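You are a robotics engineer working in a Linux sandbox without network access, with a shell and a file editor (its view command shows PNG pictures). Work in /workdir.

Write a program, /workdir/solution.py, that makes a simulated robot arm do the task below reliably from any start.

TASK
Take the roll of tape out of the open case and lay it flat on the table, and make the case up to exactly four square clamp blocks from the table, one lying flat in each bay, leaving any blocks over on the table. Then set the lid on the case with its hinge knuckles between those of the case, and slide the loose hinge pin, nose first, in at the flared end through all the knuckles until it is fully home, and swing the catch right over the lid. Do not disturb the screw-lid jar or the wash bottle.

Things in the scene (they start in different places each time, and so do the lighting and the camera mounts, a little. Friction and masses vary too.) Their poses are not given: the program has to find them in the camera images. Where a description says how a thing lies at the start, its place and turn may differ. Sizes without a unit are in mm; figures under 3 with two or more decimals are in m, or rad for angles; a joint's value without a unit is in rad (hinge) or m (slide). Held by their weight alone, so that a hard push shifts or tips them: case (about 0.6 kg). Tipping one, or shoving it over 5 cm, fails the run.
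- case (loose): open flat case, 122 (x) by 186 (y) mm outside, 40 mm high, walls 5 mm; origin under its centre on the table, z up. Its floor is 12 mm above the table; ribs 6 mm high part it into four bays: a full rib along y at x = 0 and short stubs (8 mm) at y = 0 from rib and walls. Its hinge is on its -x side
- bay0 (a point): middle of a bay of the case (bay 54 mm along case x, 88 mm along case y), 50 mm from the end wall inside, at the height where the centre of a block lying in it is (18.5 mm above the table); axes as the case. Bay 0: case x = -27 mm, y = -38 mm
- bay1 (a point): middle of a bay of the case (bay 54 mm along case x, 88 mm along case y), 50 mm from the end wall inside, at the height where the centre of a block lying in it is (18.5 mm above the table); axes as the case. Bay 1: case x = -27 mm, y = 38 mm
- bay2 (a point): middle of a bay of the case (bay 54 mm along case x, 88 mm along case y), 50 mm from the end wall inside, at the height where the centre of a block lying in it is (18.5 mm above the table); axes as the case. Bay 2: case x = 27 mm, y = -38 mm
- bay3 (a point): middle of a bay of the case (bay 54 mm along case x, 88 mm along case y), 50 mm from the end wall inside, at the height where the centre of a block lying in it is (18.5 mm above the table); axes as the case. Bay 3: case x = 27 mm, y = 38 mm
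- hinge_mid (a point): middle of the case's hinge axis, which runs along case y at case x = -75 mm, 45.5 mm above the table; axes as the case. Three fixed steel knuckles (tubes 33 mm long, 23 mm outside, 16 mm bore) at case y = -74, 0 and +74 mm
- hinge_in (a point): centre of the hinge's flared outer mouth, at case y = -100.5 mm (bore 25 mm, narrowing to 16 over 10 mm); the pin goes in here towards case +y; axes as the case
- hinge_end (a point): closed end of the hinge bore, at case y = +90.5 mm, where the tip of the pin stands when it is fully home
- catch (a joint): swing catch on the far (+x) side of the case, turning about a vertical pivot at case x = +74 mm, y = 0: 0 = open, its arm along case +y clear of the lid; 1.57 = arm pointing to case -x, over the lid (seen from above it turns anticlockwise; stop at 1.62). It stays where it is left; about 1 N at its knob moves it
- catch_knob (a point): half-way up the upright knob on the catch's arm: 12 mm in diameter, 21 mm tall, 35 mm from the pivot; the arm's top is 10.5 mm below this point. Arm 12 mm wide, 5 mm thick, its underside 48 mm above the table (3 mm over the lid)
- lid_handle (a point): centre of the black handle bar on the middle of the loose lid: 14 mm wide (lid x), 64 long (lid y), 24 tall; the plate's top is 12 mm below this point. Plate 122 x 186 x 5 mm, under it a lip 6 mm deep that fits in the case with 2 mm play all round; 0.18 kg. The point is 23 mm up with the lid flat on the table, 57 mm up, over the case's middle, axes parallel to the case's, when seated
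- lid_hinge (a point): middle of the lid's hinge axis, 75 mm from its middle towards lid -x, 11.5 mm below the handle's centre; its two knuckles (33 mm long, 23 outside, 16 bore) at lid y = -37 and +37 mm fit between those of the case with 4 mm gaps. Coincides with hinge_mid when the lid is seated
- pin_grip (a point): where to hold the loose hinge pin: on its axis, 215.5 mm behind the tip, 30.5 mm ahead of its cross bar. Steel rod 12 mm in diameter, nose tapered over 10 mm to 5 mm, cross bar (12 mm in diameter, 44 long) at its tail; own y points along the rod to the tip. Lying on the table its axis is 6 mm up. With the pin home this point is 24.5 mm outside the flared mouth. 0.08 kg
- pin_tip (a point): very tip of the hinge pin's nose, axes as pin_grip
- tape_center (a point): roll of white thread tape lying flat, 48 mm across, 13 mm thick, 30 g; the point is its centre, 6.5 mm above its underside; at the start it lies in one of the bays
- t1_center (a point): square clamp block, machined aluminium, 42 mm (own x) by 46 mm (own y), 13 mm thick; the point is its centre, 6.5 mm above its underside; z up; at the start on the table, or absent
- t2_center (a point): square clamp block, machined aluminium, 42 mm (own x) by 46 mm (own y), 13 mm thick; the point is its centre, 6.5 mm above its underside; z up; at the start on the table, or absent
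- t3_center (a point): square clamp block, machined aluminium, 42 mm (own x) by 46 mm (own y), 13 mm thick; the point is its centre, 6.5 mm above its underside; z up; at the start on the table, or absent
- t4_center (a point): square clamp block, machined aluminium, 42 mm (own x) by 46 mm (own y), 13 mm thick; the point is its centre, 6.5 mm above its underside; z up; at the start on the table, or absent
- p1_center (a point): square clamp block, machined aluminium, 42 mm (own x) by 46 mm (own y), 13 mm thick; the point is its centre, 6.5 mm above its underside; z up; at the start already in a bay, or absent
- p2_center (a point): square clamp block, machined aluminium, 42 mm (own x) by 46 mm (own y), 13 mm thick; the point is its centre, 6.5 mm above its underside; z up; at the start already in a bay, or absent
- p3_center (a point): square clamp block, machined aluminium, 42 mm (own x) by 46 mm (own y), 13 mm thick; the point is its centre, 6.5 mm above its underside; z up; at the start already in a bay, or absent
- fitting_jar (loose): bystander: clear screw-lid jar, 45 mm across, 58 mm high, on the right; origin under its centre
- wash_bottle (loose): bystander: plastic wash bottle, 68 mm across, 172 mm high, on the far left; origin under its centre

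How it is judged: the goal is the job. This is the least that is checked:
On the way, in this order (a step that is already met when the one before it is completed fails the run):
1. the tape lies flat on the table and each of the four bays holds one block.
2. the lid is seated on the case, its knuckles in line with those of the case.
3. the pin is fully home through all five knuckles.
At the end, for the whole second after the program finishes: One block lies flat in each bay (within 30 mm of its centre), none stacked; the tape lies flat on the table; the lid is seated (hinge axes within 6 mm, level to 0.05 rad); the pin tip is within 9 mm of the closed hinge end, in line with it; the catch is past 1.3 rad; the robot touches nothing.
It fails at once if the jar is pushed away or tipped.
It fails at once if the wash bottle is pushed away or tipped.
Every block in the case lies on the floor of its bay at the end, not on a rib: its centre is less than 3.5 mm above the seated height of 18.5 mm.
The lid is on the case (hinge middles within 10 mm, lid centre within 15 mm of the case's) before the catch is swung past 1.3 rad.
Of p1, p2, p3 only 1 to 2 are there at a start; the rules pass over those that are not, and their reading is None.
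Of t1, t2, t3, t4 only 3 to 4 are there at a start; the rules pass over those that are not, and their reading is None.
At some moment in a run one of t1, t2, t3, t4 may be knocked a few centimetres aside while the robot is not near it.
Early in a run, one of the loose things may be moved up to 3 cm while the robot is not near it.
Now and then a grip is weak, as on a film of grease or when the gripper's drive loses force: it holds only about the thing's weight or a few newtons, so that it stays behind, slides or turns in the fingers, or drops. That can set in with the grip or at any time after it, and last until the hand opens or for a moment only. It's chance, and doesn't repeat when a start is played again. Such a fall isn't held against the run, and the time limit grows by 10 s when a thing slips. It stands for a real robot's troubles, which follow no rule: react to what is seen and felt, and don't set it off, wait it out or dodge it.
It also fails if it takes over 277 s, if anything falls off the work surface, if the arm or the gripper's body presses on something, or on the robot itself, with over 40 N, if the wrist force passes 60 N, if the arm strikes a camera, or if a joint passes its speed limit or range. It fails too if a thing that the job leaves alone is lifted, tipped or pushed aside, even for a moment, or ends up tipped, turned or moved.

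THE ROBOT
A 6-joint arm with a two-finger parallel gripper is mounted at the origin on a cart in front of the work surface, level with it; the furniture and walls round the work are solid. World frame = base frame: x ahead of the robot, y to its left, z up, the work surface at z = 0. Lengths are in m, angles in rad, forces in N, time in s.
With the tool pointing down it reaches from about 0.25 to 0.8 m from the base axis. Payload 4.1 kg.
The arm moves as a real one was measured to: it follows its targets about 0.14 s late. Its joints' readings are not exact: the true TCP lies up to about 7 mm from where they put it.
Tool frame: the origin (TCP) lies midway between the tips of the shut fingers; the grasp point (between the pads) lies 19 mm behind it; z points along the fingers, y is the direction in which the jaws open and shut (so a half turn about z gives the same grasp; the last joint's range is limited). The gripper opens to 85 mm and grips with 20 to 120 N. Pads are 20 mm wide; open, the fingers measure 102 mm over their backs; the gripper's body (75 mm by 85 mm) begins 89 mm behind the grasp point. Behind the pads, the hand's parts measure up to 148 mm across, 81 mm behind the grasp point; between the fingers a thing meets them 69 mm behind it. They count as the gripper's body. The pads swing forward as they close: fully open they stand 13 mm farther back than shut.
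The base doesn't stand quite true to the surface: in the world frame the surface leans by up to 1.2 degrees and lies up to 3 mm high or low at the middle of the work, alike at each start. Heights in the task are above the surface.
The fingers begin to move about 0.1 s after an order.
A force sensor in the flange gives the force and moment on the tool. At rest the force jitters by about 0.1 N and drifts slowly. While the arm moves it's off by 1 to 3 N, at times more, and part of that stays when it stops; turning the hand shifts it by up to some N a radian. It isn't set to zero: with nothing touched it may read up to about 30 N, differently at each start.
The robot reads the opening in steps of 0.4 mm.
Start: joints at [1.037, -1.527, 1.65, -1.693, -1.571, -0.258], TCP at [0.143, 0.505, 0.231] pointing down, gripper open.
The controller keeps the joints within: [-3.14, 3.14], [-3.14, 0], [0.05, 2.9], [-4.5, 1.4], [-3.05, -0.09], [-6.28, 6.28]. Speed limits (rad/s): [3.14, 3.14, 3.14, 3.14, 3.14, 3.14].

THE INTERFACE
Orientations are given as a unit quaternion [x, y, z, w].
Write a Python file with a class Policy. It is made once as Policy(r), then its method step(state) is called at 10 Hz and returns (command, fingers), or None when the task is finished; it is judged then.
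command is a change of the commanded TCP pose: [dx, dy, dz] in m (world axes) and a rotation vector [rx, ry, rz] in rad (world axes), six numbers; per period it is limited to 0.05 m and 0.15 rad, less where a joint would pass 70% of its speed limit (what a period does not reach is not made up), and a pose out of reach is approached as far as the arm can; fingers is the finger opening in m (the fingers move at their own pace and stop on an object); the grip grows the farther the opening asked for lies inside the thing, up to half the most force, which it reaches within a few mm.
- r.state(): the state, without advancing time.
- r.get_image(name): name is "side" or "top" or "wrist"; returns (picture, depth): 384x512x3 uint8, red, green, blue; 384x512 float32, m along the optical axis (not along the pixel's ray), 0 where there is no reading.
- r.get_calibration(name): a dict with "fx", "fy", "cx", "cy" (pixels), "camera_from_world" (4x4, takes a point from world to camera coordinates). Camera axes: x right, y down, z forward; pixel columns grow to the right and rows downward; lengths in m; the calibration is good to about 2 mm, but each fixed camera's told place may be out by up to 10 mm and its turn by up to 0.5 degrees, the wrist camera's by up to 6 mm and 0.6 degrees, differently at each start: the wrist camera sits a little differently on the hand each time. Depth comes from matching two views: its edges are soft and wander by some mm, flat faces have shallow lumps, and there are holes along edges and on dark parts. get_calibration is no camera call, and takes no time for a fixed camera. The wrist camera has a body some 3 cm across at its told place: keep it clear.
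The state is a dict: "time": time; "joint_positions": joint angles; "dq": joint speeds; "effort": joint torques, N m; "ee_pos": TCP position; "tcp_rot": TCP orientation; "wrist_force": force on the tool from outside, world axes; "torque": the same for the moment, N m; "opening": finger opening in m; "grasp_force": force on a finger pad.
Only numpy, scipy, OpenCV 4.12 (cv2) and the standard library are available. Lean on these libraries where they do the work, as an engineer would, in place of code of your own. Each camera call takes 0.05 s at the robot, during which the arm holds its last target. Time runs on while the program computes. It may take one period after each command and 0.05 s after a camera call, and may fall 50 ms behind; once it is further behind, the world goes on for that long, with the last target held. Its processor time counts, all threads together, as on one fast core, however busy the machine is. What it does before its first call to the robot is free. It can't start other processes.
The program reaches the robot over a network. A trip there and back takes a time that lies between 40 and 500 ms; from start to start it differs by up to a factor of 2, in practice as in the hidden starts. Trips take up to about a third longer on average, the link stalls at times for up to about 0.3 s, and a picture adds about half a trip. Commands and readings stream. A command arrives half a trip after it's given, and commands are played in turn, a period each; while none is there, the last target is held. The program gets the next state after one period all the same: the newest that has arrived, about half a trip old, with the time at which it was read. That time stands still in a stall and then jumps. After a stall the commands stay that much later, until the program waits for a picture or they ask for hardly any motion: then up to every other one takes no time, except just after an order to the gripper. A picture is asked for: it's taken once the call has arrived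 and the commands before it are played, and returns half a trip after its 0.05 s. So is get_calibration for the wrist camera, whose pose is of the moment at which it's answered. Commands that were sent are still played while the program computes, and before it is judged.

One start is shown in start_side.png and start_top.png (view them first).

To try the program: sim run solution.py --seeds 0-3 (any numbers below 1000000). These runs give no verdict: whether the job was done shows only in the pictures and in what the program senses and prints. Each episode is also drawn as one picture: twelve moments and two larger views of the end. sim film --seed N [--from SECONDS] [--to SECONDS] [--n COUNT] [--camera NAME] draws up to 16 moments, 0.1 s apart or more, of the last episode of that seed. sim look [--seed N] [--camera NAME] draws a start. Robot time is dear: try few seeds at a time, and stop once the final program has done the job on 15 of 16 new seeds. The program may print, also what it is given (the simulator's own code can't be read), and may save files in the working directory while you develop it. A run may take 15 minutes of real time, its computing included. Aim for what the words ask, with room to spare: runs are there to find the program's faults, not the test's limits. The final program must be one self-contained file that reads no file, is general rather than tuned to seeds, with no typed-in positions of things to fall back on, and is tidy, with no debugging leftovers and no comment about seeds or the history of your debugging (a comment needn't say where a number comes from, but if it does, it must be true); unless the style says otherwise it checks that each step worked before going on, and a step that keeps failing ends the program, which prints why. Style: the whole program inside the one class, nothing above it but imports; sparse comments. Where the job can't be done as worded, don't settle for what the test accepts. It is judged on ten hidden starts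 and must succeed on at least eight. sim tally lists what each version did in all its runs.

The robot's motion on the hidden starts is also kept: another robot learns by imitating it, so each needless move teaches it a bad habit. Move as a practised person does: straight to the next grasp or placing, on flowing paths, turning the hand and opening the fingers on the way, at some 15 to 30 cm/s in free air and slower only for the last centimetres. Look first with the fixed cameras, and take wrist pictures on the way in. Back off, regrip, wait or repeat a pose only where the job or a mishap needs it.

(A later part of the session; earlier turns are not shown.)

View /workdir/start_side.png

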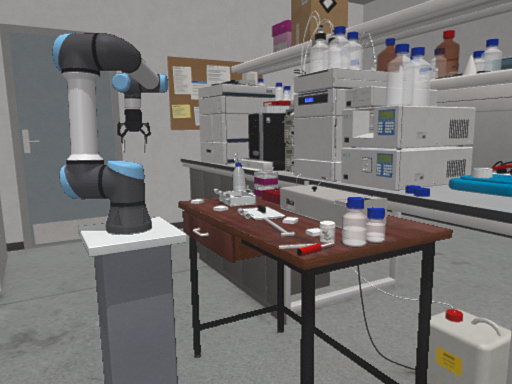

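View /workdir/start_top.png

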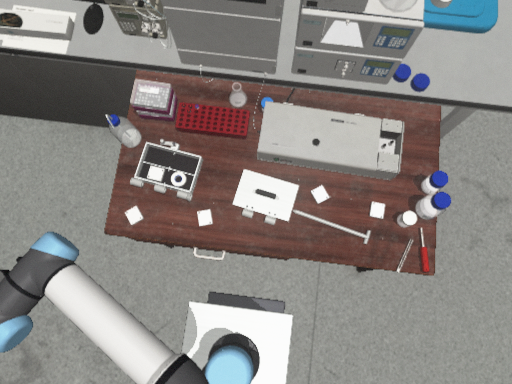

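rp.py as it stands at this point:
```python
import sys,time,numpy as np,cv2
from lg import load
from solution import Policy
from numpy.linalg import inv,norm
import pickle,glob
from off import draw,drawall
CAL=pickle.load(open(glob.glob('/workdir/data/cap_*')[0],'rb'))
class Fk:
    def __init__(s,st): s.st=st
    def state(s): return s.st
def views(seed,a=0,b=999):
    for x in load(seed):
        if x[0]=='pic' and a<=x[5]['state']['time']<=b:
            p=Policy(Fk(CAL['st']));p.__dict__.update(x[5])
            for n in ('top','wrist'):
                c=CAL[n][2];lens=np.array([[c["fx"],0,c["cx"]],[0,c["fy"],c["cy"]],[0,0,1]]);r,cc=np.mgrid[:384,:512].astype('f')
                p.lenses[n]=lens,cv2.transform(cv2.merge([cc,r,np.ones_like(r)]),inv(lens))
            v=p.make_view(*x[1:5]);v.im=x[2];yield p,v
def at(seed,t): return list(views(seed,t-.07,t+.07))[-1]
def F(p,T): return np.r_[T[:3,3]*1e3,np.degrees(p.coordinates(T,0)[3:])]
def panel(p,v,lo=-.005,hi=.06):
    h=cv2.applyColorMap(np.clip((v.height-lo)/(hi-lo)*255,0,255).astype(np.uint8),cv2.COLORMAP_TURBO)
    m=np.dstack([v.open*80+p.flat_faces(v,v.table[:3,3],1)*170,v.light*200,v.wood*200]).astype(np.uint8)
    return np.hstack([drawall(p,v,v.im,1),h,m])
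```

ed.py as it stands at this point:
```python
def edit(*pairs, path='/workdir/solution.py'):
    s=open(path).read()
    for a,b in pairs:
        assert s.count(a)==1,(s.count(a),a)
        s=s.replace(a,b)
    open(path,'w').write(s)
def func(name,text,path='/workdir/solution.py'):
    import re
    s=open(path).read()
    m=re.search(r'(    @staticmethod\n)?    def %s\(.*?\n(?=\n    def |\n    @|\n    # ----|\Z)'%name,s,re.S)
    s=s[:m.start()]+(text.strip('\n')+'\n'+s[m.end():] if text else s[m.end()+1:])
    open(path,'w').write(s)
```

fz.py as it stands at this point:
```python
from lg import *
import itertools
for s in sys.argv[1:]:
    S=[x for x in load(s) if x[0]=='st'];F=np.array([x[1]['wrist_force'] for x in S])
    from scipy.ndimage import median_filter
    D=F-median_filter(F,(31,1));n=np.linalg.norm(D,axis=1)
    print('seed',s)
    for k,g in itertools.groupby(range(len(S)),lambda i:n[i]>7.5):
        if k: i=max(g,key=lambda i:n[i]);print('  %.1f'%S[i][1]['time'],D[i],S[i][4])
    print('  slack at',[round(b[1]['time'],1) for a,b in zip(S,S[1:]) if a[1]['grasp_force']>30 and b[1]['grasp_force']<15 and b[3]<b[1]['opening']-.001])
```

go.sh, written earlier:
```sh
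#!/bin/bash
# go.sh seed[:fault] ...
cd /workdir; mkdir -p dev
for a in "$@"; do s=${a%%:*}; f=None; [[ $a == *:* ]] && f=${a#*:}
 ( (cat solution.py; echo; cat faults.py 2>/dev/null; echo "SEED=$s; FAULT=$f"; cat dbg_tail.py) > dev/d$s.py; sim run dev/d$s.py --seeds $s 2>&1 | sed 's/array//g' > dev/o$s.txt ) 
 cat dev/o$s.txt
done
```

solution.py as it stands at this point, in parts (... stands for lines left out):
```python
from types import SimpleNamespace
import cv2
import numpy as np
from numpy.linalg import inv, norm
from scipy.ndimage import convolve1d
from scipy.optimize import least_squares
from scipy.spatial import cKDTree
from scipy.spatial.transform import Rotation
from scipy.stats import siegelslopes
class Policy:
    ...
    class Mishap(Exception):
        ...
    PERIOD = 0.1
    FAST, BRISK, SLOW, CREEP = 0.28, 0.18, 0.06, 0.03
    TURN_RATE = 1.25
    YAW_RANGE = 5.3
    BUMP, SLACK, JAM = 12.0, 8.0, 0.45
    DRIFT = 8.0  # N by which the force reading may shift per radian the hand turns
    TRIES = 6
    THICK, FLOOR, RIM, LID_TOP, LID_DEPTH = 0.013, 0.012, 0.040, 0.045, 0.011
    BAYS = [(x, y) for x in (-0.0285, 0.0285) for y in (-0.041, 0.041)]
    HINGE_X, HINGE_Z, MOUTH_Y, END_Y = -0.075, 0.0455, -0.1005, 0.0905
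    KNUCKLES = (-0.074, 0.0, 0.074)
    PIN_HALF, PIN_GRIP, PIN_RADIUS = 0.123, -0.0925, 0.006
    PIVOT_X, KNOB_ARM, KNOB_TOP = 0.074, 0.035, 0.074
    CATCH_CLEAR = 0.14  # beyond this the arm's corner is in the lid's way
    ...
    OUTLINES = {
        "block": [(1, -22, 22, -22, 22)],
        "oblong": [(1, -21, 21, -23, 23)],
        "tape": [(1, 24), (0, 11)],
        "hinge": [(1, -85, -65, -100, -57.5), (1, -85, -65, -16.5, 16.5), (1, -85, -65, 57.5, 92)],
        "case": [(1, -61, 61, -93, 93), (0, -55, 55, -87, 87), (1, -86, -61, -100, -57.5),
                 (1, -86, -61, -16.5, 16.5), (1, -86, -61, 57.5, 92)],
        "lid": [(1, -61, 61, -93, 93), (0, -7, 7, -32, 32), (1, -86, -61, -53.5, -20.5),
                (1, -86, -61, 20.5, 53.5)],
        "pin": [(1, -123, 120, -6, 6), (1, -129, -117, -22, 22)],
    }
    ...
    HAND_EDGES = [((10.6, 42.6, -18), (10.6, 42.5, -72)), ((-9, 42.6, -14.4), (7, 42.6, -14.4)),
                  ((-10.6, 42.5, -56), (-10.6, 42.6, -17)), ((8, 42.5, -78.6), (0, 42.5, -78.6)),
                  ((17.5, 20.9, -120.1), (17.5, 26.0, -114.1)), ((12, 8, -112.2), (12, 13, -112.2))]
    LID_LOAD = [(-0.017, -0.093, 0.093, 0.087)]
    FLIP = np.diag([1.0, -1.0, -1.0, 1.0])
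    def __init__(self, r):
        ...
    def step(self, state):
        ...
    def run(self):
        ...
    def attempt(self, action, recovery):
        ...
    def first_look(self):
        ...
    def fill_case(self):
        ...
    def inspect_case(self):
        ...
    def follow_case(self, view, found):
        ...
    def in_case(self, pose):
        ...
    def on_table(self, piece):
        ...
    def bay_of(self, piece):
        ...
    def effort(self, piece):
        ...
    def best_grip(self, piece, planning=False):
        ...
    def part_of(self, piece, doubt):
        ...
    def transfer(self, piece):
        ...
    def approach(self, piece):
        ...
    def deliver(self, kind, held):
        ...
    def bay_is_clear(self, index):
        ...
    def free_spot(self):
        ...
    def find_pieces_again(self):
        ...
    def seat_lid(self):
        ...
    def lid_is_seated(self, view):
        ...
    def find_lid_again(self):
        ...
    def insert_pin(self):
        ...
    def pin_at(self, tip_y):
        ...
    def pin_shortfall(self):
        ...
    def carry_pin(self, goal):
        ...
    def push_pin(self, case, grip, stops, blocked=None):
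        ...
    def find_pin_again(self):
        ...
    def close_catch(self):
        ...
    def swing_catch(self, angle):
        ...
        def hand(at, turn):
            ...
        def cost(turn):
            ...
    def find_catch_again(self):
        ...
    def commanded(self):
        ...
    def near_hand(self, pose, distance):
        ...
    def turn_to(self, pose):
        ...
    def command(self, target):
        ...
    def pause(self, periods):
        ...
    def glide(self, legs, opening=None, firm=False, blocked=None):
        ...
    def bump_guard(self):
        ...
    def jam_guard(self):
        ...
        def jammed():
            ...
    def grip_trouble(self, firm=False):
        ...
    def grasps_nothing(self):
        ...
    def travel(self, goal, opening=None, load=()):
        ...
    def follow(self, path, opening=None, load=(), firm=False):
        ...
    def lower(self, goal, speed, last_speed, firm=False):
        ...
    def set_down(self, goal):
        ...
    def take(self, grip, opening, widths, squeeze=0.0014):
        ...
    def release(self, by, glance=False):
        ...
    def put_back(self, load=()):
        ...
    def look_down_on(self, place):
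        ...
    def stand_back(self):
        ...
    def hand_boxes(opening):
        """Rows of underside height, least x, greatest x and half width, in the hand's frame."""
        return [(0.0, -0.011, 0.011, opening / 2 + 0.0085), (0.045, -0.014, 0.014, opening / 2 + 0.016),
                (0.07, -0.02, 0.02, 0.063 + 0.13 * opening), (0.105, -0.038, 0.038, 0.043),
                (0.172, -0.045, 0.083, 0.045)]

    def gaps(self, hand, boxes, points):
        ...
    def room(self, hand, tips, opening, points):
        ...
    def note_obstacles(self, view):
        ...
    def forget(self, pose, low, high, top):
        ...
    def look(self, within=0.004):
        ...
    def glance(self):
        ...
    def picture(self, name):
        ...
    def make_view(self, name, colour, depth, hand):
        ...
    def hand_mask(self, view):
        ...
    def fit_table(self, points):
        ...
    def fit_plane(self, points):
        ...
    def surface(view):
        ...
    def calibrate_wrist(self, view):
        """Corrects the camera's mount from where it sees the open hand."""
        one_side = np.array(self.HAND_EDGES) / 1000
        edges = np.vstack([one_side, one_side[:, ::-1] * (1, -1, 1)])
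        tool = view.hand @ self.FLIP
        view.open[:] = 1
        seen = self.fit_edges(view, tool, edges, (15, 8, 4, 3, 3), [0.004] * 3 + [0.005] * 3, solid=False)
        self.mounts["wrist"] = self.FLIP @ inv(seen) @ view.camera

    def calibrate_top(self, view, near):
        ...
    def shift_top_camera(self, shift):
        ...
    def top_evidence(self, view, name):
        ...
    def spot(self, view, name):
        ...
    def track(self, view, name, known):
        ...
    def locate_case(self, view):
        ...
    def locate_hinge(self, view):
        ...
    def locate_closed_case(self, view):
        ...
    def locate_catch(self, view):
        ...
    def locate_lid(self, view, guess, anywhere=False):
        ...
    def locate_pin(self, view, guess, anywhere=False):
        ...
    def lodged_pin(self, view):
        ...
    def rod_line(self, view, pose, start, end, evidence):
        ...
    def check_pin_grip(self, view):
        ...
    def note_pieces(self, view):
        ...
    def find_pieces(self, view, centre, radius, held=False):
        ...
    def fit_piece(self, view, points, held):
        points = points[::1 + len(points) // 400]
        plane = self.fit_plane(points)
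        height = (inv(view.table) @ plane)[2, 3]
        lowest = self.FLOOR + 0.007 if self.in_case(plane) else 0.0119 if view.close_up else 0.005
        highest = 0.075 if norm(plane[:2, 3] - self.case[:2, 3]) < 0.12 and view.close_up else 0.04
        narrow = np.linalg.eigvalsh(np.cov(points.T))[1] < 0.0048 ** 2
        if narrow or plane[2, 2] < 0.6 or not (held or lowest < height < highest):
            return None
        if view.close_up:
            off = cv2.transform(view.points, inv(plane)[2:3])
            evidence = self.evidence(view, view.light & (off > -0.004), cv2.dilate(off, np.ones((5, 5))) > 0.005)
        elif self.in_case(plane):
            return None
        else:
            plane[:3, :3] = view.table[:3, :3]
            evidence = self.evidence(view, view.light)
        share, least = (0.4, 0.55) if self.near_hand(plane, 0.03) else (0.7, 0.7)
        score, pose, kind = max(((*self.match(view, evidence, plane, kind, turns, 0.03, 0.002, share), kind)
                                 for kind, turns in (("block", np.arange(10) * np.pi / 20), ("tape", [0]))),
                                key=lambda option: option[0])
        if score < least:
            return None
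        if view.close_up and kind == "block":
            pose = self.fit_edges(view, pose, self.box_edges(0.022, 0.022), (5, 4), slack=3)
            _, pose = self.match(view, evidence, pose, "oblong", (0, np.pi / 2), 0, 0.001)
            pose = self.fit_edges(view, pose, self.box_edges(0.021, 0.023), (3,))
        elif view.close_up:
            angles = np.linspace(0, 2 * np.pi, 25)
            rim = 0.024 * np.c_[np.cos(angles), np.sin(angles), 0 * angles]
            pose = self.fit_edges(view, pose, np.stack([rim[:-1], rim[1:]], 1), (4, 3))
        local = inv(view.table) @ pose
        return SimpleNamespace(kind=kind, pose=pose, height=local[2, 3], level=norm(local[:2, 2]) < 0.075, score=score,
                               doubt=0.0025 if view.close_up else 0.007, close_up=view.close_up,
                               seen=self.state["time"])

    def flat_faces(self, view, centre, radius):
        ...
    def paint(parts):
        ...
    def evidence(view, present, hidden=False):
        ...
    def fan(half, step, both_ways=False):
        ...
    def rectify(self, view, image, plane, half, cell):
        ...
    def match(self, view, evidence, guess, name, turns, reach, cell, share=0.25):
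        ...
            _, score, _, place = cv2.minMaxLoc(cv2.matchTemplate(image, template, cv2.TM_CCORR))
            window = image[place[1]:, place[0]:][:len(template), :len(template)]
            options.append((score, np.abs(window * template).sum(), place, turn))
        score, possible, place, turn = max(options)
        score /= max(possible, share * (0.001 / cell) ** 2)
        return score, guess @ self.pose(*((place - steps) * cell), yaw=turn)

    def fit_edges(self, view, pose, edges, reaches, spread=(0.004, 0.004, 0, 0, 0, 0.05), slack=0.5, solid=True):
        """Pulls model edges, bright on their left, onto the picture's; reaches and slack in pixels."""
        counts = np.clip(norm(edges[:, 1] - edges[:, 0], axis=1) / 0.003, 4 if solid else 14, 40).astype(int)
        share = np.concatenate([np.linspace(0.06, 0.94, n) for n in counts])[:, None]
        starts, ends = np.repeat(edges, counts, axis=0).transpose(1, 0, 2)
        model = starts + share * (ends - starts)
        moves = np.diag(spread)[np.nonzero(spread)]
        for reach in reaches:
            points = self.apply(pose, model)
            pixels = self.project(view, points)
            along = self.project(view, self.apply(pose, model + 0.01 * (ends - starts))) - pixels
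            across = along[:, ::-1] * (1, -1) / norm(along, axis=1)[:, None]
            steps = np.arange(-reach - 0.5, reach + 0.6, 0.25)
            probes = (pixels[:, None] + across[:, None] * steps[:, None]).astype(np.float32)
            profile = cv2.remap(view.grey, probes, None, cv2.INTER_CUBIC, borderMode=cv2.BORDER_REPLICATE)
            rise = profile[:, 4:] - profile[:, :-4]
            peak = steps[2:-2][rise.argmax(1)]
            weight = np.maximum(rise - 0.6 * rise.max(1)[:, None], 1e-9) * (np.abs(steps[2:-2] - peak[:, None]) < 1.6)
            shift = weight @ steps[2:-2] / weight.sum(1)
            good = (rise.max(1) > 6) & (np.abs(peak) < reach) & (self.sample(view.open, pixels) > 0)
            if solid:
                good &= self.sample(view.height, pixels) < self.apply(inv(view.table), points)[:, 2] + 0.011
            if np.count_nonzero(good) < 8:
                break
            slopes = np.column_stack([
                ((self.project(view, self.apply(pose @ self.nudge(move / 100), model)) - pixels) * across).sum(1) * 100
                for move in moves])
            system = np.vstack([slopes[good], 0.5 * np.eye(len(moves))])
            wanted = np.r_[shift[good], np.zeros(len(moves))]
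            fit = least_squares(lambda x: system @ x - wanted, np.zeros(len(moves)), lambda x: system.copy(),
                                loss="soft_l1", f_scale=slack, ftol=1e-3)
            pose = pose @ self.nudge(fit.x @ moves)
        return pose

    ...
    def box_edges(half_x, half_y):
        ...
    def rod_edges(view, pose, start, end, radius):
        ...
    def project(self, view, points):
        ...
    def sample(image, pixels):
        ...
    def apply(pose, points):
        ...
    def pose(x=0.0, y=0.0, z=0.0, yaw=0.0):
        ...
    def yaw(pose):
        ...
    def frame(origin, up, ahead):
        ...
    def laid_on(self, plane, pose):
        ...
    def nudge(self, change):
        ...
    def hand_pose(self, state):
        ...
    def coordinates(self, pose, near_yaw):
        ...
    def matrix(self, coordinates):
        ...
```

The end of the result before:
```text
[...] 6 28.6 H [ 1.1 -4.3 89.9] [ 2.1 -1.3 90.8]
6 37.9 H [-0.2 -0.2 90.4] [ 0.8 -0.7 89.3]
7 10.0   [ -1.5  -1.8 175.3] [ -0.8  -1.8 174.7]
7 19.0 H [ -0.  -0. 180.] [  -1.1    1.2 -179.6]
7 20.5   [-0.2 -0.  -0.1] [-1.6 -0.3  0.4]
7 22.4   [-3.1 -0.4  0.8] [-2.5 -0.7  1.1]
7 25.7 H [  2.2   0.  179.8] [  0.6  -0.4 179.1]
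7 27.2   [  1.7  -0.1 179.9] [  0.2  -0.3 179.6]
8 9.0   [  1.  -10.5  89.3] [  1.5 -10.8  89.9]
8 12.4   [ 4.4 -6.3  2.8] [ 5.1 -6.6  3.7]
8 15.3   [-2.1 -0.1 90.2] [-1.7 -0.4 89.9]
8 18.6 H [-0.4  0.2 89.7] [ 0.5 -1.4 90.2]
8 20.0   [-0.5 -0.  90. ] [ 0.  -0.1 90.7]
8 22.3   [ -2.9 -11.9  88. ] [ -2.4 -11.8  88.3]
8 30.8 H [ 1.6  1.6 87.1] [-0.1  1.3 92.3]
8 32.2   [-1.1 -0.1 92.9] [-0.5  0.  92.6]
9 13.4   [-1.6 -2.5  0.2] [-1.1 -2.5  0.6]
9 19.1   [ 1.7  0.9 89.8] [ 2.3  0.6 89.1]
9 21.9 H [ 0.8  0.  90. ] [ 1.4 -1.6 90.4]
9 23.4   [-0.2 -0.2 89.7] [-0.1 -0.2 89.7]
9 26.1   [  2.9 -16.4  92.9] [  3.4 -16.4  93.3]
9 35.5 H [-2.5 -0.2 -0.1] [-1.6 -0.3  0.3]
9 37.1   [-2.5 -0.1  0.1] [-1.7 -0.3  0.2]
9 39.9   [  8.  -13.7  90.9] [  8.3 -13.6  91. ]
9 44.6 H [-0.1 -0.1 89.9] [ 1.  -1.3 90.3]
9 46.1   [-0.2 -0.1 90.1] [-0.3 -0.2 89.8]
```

```bash
cd /workdir; cat > t.py <<'E'
from rp import *
for s,t in ((0,40.4),(5,46.8)):
    p,v=at(s,t);p.pin=p.locate_pin(v,p.pin);g=p.pin@p.pose(p.PIN_GRIP,0,-.0038)
    L=p.apply(inv(g),v.points[v.open>0])*1e3;print(F(p,g))
    for z in (20,40,60,80,90,95,100): 
        m=(abs(L[:,0])<25)&(L[:,2]>z);print(z,abs(L[m,1]).min() if m.any() else None,end='; ')
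    print()
log,pics=pickle.load(open('data/ex_76008702.pkl','rb'));p,v=at(3,2.9)
o=np.full((500,1600,3),255,np.uint8)
for i,q in enumerate([x for x in pics if x['tag'] in('case90','case0','lid','pin')]):
    p.state=q['b'];v=p.make_view('wrist',q['im'],q['d'],p.hand_pose(q['b']));L=p.apply(inv(v.hand),v.points[q['d']>0])*1e3
    for k in range(0,200,10): o[499-int(k*2.5),i*400:i*400+400]=200 if k%50 else 100
    for k in range(-70,71,10): o[:,i*400+200+int(k*2.5)]=200 if k%50 else 100
    L=L[(abs(L[:,1])<79)&(L[:,2]>0)&(L[:,2]<190)&(L[:,0]>-12)];o[499-(L[:,2]*2.5).astype(int),i*400+200+(L[:,1]*2.5).astype(int)]=(200,0,0)
cv2.imwrite('a.png',o)
E
python3 t.py; sim film --seed 0 --from 41 --to 42.4 --n 4 --camera wrist
```

View /workdir/a.png

```text
[ 545.1 -412.5    6.9   -0.    -0.8   90.9]
20 56.99115086258044; 40 58.090550371643126; 60 58.090550371643126; 80 58.46711900663237; 90 58.82673919786463; 95 61.49068682409287; 100 None; 
[ 424.6 -176.5    6.1    0.    -1.   -73.7]
20 None; 40 None; 60 None; 80 None; 90 None; 95 None; 100 None; 
picture: /workdir/pics/part_0_0.png
```

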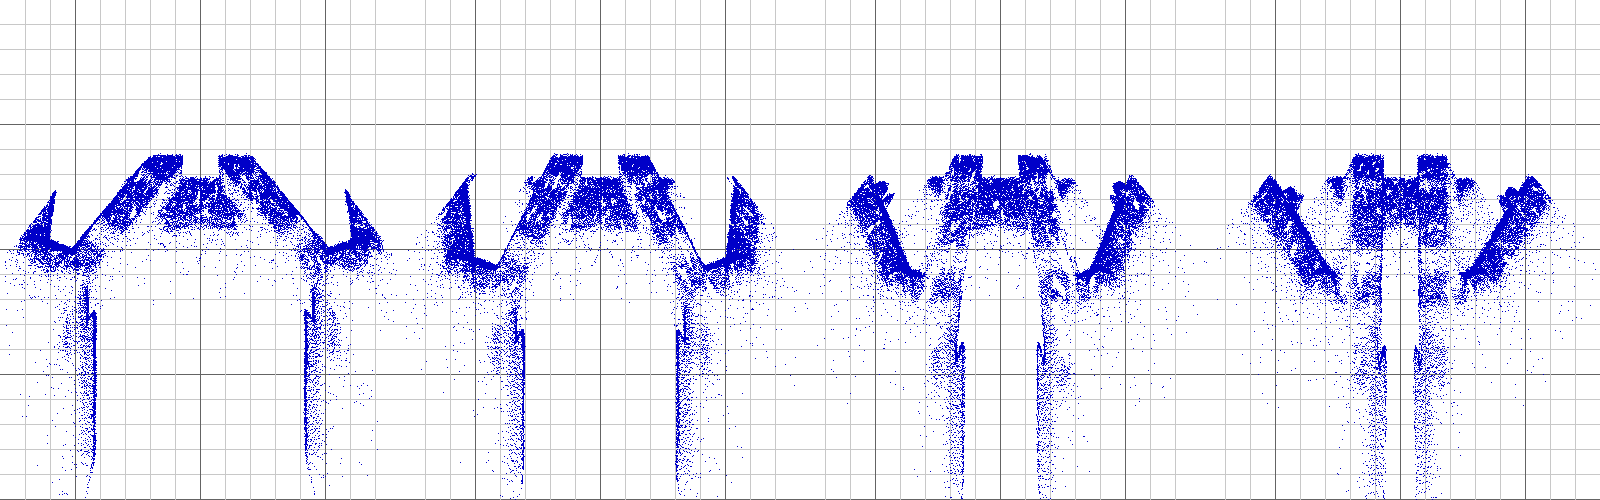

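```bash
cd /workdir; cat > e9.py <<'E'
from ed import *
edit(('''                (0.07, -0.02, 0.02, 0.063 + 0.13 * opening), (0.105, -0.038, 0.038, 0.043),
                (0.172, -0.045, 0.083, 0.045)]''','''                (0.082, -0.02, 0.02, opening / 2 + 0.032), (0.104, -0.02, 0.02, 0.061 + 0.15 * opening),
                (0.108, -0.038, 0.038, 0.043), (0.172, -0.045, 0.083, 0.045)]'''),
('''        if view.close_up and kind == "block":
            pose = self.fit_edges(view, pose, self.box_edges(0.022, 0.022), (5, 4), slack=3)
''','''        outline = cv2.GaussianBlur(evidence, (5, 5), 1) * 200
        if view.close_up and kind == "block":
            pose = self.fit_edges(view, pose, self.box_edges(0.022, 0.022), (5, 4), outline, slack=3)
'''),
('self.box_edges(0.021, 0.023), (3,))','self.box_edges(0.021, 0.023), (3,), outline)'),
('rim[1:]], 1), (4, 3))','rim[1:]], 1), (4, 3), outline)'),
(''' score=score,
                               doubt=0.0025 if view.close_up else 0.007, close_up=view.close_up,
''','''
                               doubt=0.0025 if view.close_up else 0.007, close_up=view.close_up,
'''),
('def fit_edges(self, view, pose, edges, reaches, spread=(0.004, 0.004, 0, 0, 0, 0.05), slack=0.5, solid=True):','def fit_edges(self, view, pose, edges, reaches, image=None, slack=0.5, own_hand=False):'),
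('4 if solid else 14','14 if own_hand else 4'),('            if solid:','            if not own_hand:'),
('        moves = np.diag(spread)','        image = view.grey if image is None else image\n        spread = [0.004] * 3 + [0.005] * 3 if own_hand else [0.004, 0.004, 0, 0, 0, 0.05]\n        moves = np.diag(spread)'),
('cv2.remap(view.grey,','cv2.remap(image,'),
('[0.004] * 3 + [0.005] * 3, solid=False)','own_hand=True)'),
)
E
python3 e9.py; ./go.sh 10 11 12 13 14 | grep -v -E " (case|took|closed|lid/case|catch now|held) |printed|drawn|1 run"; python3 fz.py 10 11 12 13 14
```

```text
seed 10: ran (58.01 s, 0.29 s of it while the program computed)
  peaks (forces smoothed over 0.04 s; joint_speed as a share of its limit): {'wrist_N': 6.38, 'joint_speed': 0.48}
    3.0 pieces t[-26.6  40.4  25.    0.2   0.    6.5] 2
    7.9 pieces t[-70.1 180.   14.1   0.3  -0.    6.7] 1
    9.6 pieces b[-156.7  145.1   14.5    0.1   -0.4  123.1] 2
    14.3 pieces b[  25.8   39.5   24.8    0.1   -0.2 -178.5] b[-28.9  40.9  24.7   0.   -0.2 178.4] 2
    16.0 pieces b[-121.2  -62.7   12.9    0.3   -0.1  113. ] 2
    20.4 pieces b[-28.9 -41.2  24.9  -0.    0.1  89.7] 3
    23.0 pieces b[  22.2 -498.7   10.7   -0.2    0.2   74.7] 1
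    28.6 pieces b[ 27.8 -41.1  24.8   0.3  -0.2  89.3] 2
    38.2 hinge d [ 1.5  0.9  0.8  0.2  0.1 -0.9] 0.91
    39.7 hinge d [-0.3  0.  -0.3  0.  -0.  -0. ] 0.81
    42.6 pin/home [-442.2   17.   -40.8    0.5    0.5    0.9] 0.98
    46.0 hand/pin [-92.5  -0.1  -3.4   0.   -0.6   0.1]
    47.4 hand/pin [-92.5  -0.1  -3.4  -0.   -0.4  -0.5]
    50.8 pin/home [-0.5 -0.   0.  -0.  -0.   0. ] 0.68
    Done: four blocks in, tape out, lid seated, pin home, catch closed.
seed 11: ran (47.53 s, 0.27 s of it while the program computed)
  peaks (forces smoothed over 0.04 s; joint_speed as a share of its limit): {'wrist_N': 6.97, 'joint_speed': 0.46}
    2.8 pieces b[ -24.9   38.6   25.     0.2   -0.1 -179.5] b[ -28.2  -35.3   25.     0.1   -0.3 -178.6] 4
    8.0 pieces t[-60.2 169.9  13.9   0.2  -0.1   8.9] 2
    9.7 pieces b[-151.9   19.3   13.5   -0.     0.1  167.3] 5
    14.5 pieces b[  27.8   40.8   25.1   -0.     0.2 -179.9] 1
    16.3 pieces b[-145.8  -77.5   13.7   -0.3   -0.1  176.2] 3
    21.0 pieces b[  28.   -41.1   25.     0.    -0.  -178.9] 2
    27.4 hinge d [ 2.6 -0.6  1.   0.2  0.1 -0.2] 0.95
    28.8 hinge d [-0.4  0.2 -0.5  0.   0.   0. ] 0.8
    31.9 pin/home [-473.8  -43.6  -40.6    0.5    0.5    3.5] 0.97
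    35.4 hand/pin [-92.5   0.3  -3.3   0.   -0.4   0. ]
    36.8 hand/pin [-92.5   0.3  -2.9  -0.   -0.   -0.3]
    40.3 pin/home [-0.5 -0.  -0.  -0.  -0.  -0. ] 0.67
    Done: four blocks in, tape out, lid seated, pin home, catch closed.
seed 12: stopped at 19.02 s: the force at the wrist passed 60 N (19.02 s, 0.24 s of it while the program computed)
  peaks (forces smoothed over 0.04 s; joint_speed as a share of its limit): {'wrist_N': 65.6, 'joint_speed': 0.32}
    3.1 pieces b[ -27.   -39.1   25.    -0.1   -0.  -179.8] b[ -24.9   39.9   25.     0.1    0.  -180. ] 4
    8.0 pieces t[  29.8 -170.    11.5   -0.2    0.3    6.8] 1
    9.7 pieces b[-135.2 -123.1   12.9    0.1   -0.3   16.2] 3
    14.6 pieces b[ 28.1 -41.   24.8   0.2  -0.2 179.7] 2
    16.3 pieces b[-99.9  68.8  14.4   0.2  -0.2 135.6] 4
seed 13: ran (63.92 s, 0.32 s of it while the program computed)
  peaks (forces smoothed over 0.04 s; joint_speed as a share of its limit): {'wrist_N': 6.51, 'joint_speed': 0.55}
    2.9 pieces b[-24.7  40.9  25.   -0.   -0.2 178.7] t[-28.2 -35.2  25.    0.   -0.2   4.6] 3
    8.1 pieces t[-50.4 159.7  13.9   0.3  -0.1   3.9] 2
    10.2 pieces b[-127.8  -83.    13.1   -0.1   -0.3  108.5] 3
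    14.8 pieces b[-28.8 -41.   25.    0.   -0.5  88.4] 2
    16.4 pieces b[-120.8   29.8   14.3   -0.2   -0.   158.7] 4
    21.3 pieces b[27.9 40.8 24.3  0.2  0.2 -0.5] 1
    24.3 pieces b[  -9.9 -450.4   11.3   -0.1    0.2  126.5] 1
    29.8 pieces b[ 28.  -41.2  24.9  -0.1  -0.   88.7] 2
    40.5 hinge d [ 1.7  2.   0.8 -0.1  0.  -0.2] 0.93
    41.9 hinge d [-0.3  0.2 -0.3  0.   0.  -0. ] 0.79
    47.3 pin/home [-545.1  -48.1  -41.3    0.4    0.4 -141.1] 0.98
    51.8 hand/pin [-92.5   0.   -2.9  -0.   -0.2  -0.1]
    53.2 hand/pin [-92.5   0.   -3.   -0.   -0.4  -0.5]
    56.6 pin/home [-1.5  0.   0.   0.   0.   0. ] 0.61
    Done: four blocks in, tape out, lid seated, pin home, catch closed.
seed 14: ran (60.0 s, 0.3 s of it while the program computed)
  peaks (forces smoothed over 0.04 s; joint_speed as a share of its limit): {'wrist_N': 5.33, 'joint_speed': 0.52}
    3.0 pieces b[-25.6 -37.9  25.   -0.   -0.1  -0.9] t[-26.4  38.3  25.   -0.2   0.2  -8.9] 3
    7.7 pieces t[-40.5 169.7  14.    0.3  -0.3  -7.4] 1
    9.4 pieces b[-132.6   18.4   13.5   -0.1    0.1   13.6] 4
    14.0 pieces b[-29.1  40.9  24.9   0.   -0.2   0.5] 3
    15.7 pieces b[-156.4  117.6   14.4    0.1    0.1   79.7] 2
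    20.5 pieces b[27.7 40.9 24.9 -0.  -0.3 89.6] 1
    23.8 pieces b[-145.3 -586.5   12.4   -0.2    0.6  121. ] 1
    30.0 pieces b[ 27.8 -41.   24.9   0.1   0.   90. ] 2
    39.5 hinge d [ 1.9  1.8  0.9 -0.1  0.  -0.3] 0.95
    40.9 hinge d [-0.2  0.3 -0.4  0.  -0.  -0.1] 0.81
    44.2 pin/home [-491.7  135.6  -42.2    0.7    0.1  -32.5] 0.98
    47.8 hand/pin [-92.5  -0.   -3.2  -0.   -0.3  -0. ]
    49.3 hand/pin [-92.5  -0.1  -3.9  -0.   -0.7  -0.6]
    52.7 pin/home [-0.5  0.   0.   0.   0.   0. ] 0.59
    Done: four blocks in, tape out, lid seated, pin home, catch closed.
seed 10
  4.6 [-3.5 -1.4 10.9] /transfer/take
  10.9 [-1.8 -1.6  9.2] /transfer/take
  43.9 [-0.9  2.2  9.6] /insert_pin/take
  slack at []
seed 11
  33.2 [-1.3  3.1  8.8] /insert_pin/take
  slack at []
seed 12
  18.9 [-24.2   3.4   6.6] /transfer/follow
  slack at []
seed 13
  11.6 [-2.4  0.   7.1] /transfer/follow
  48.6 [-0.9  1.3  7.6] /insert_pin/take
  slack at []
seed 14
  4.6 [-2.5 -0.3 11.7] /transfer/take
  45.5 [-0.5  1.2  7.9] /insert_pin/take
  slack at []
```

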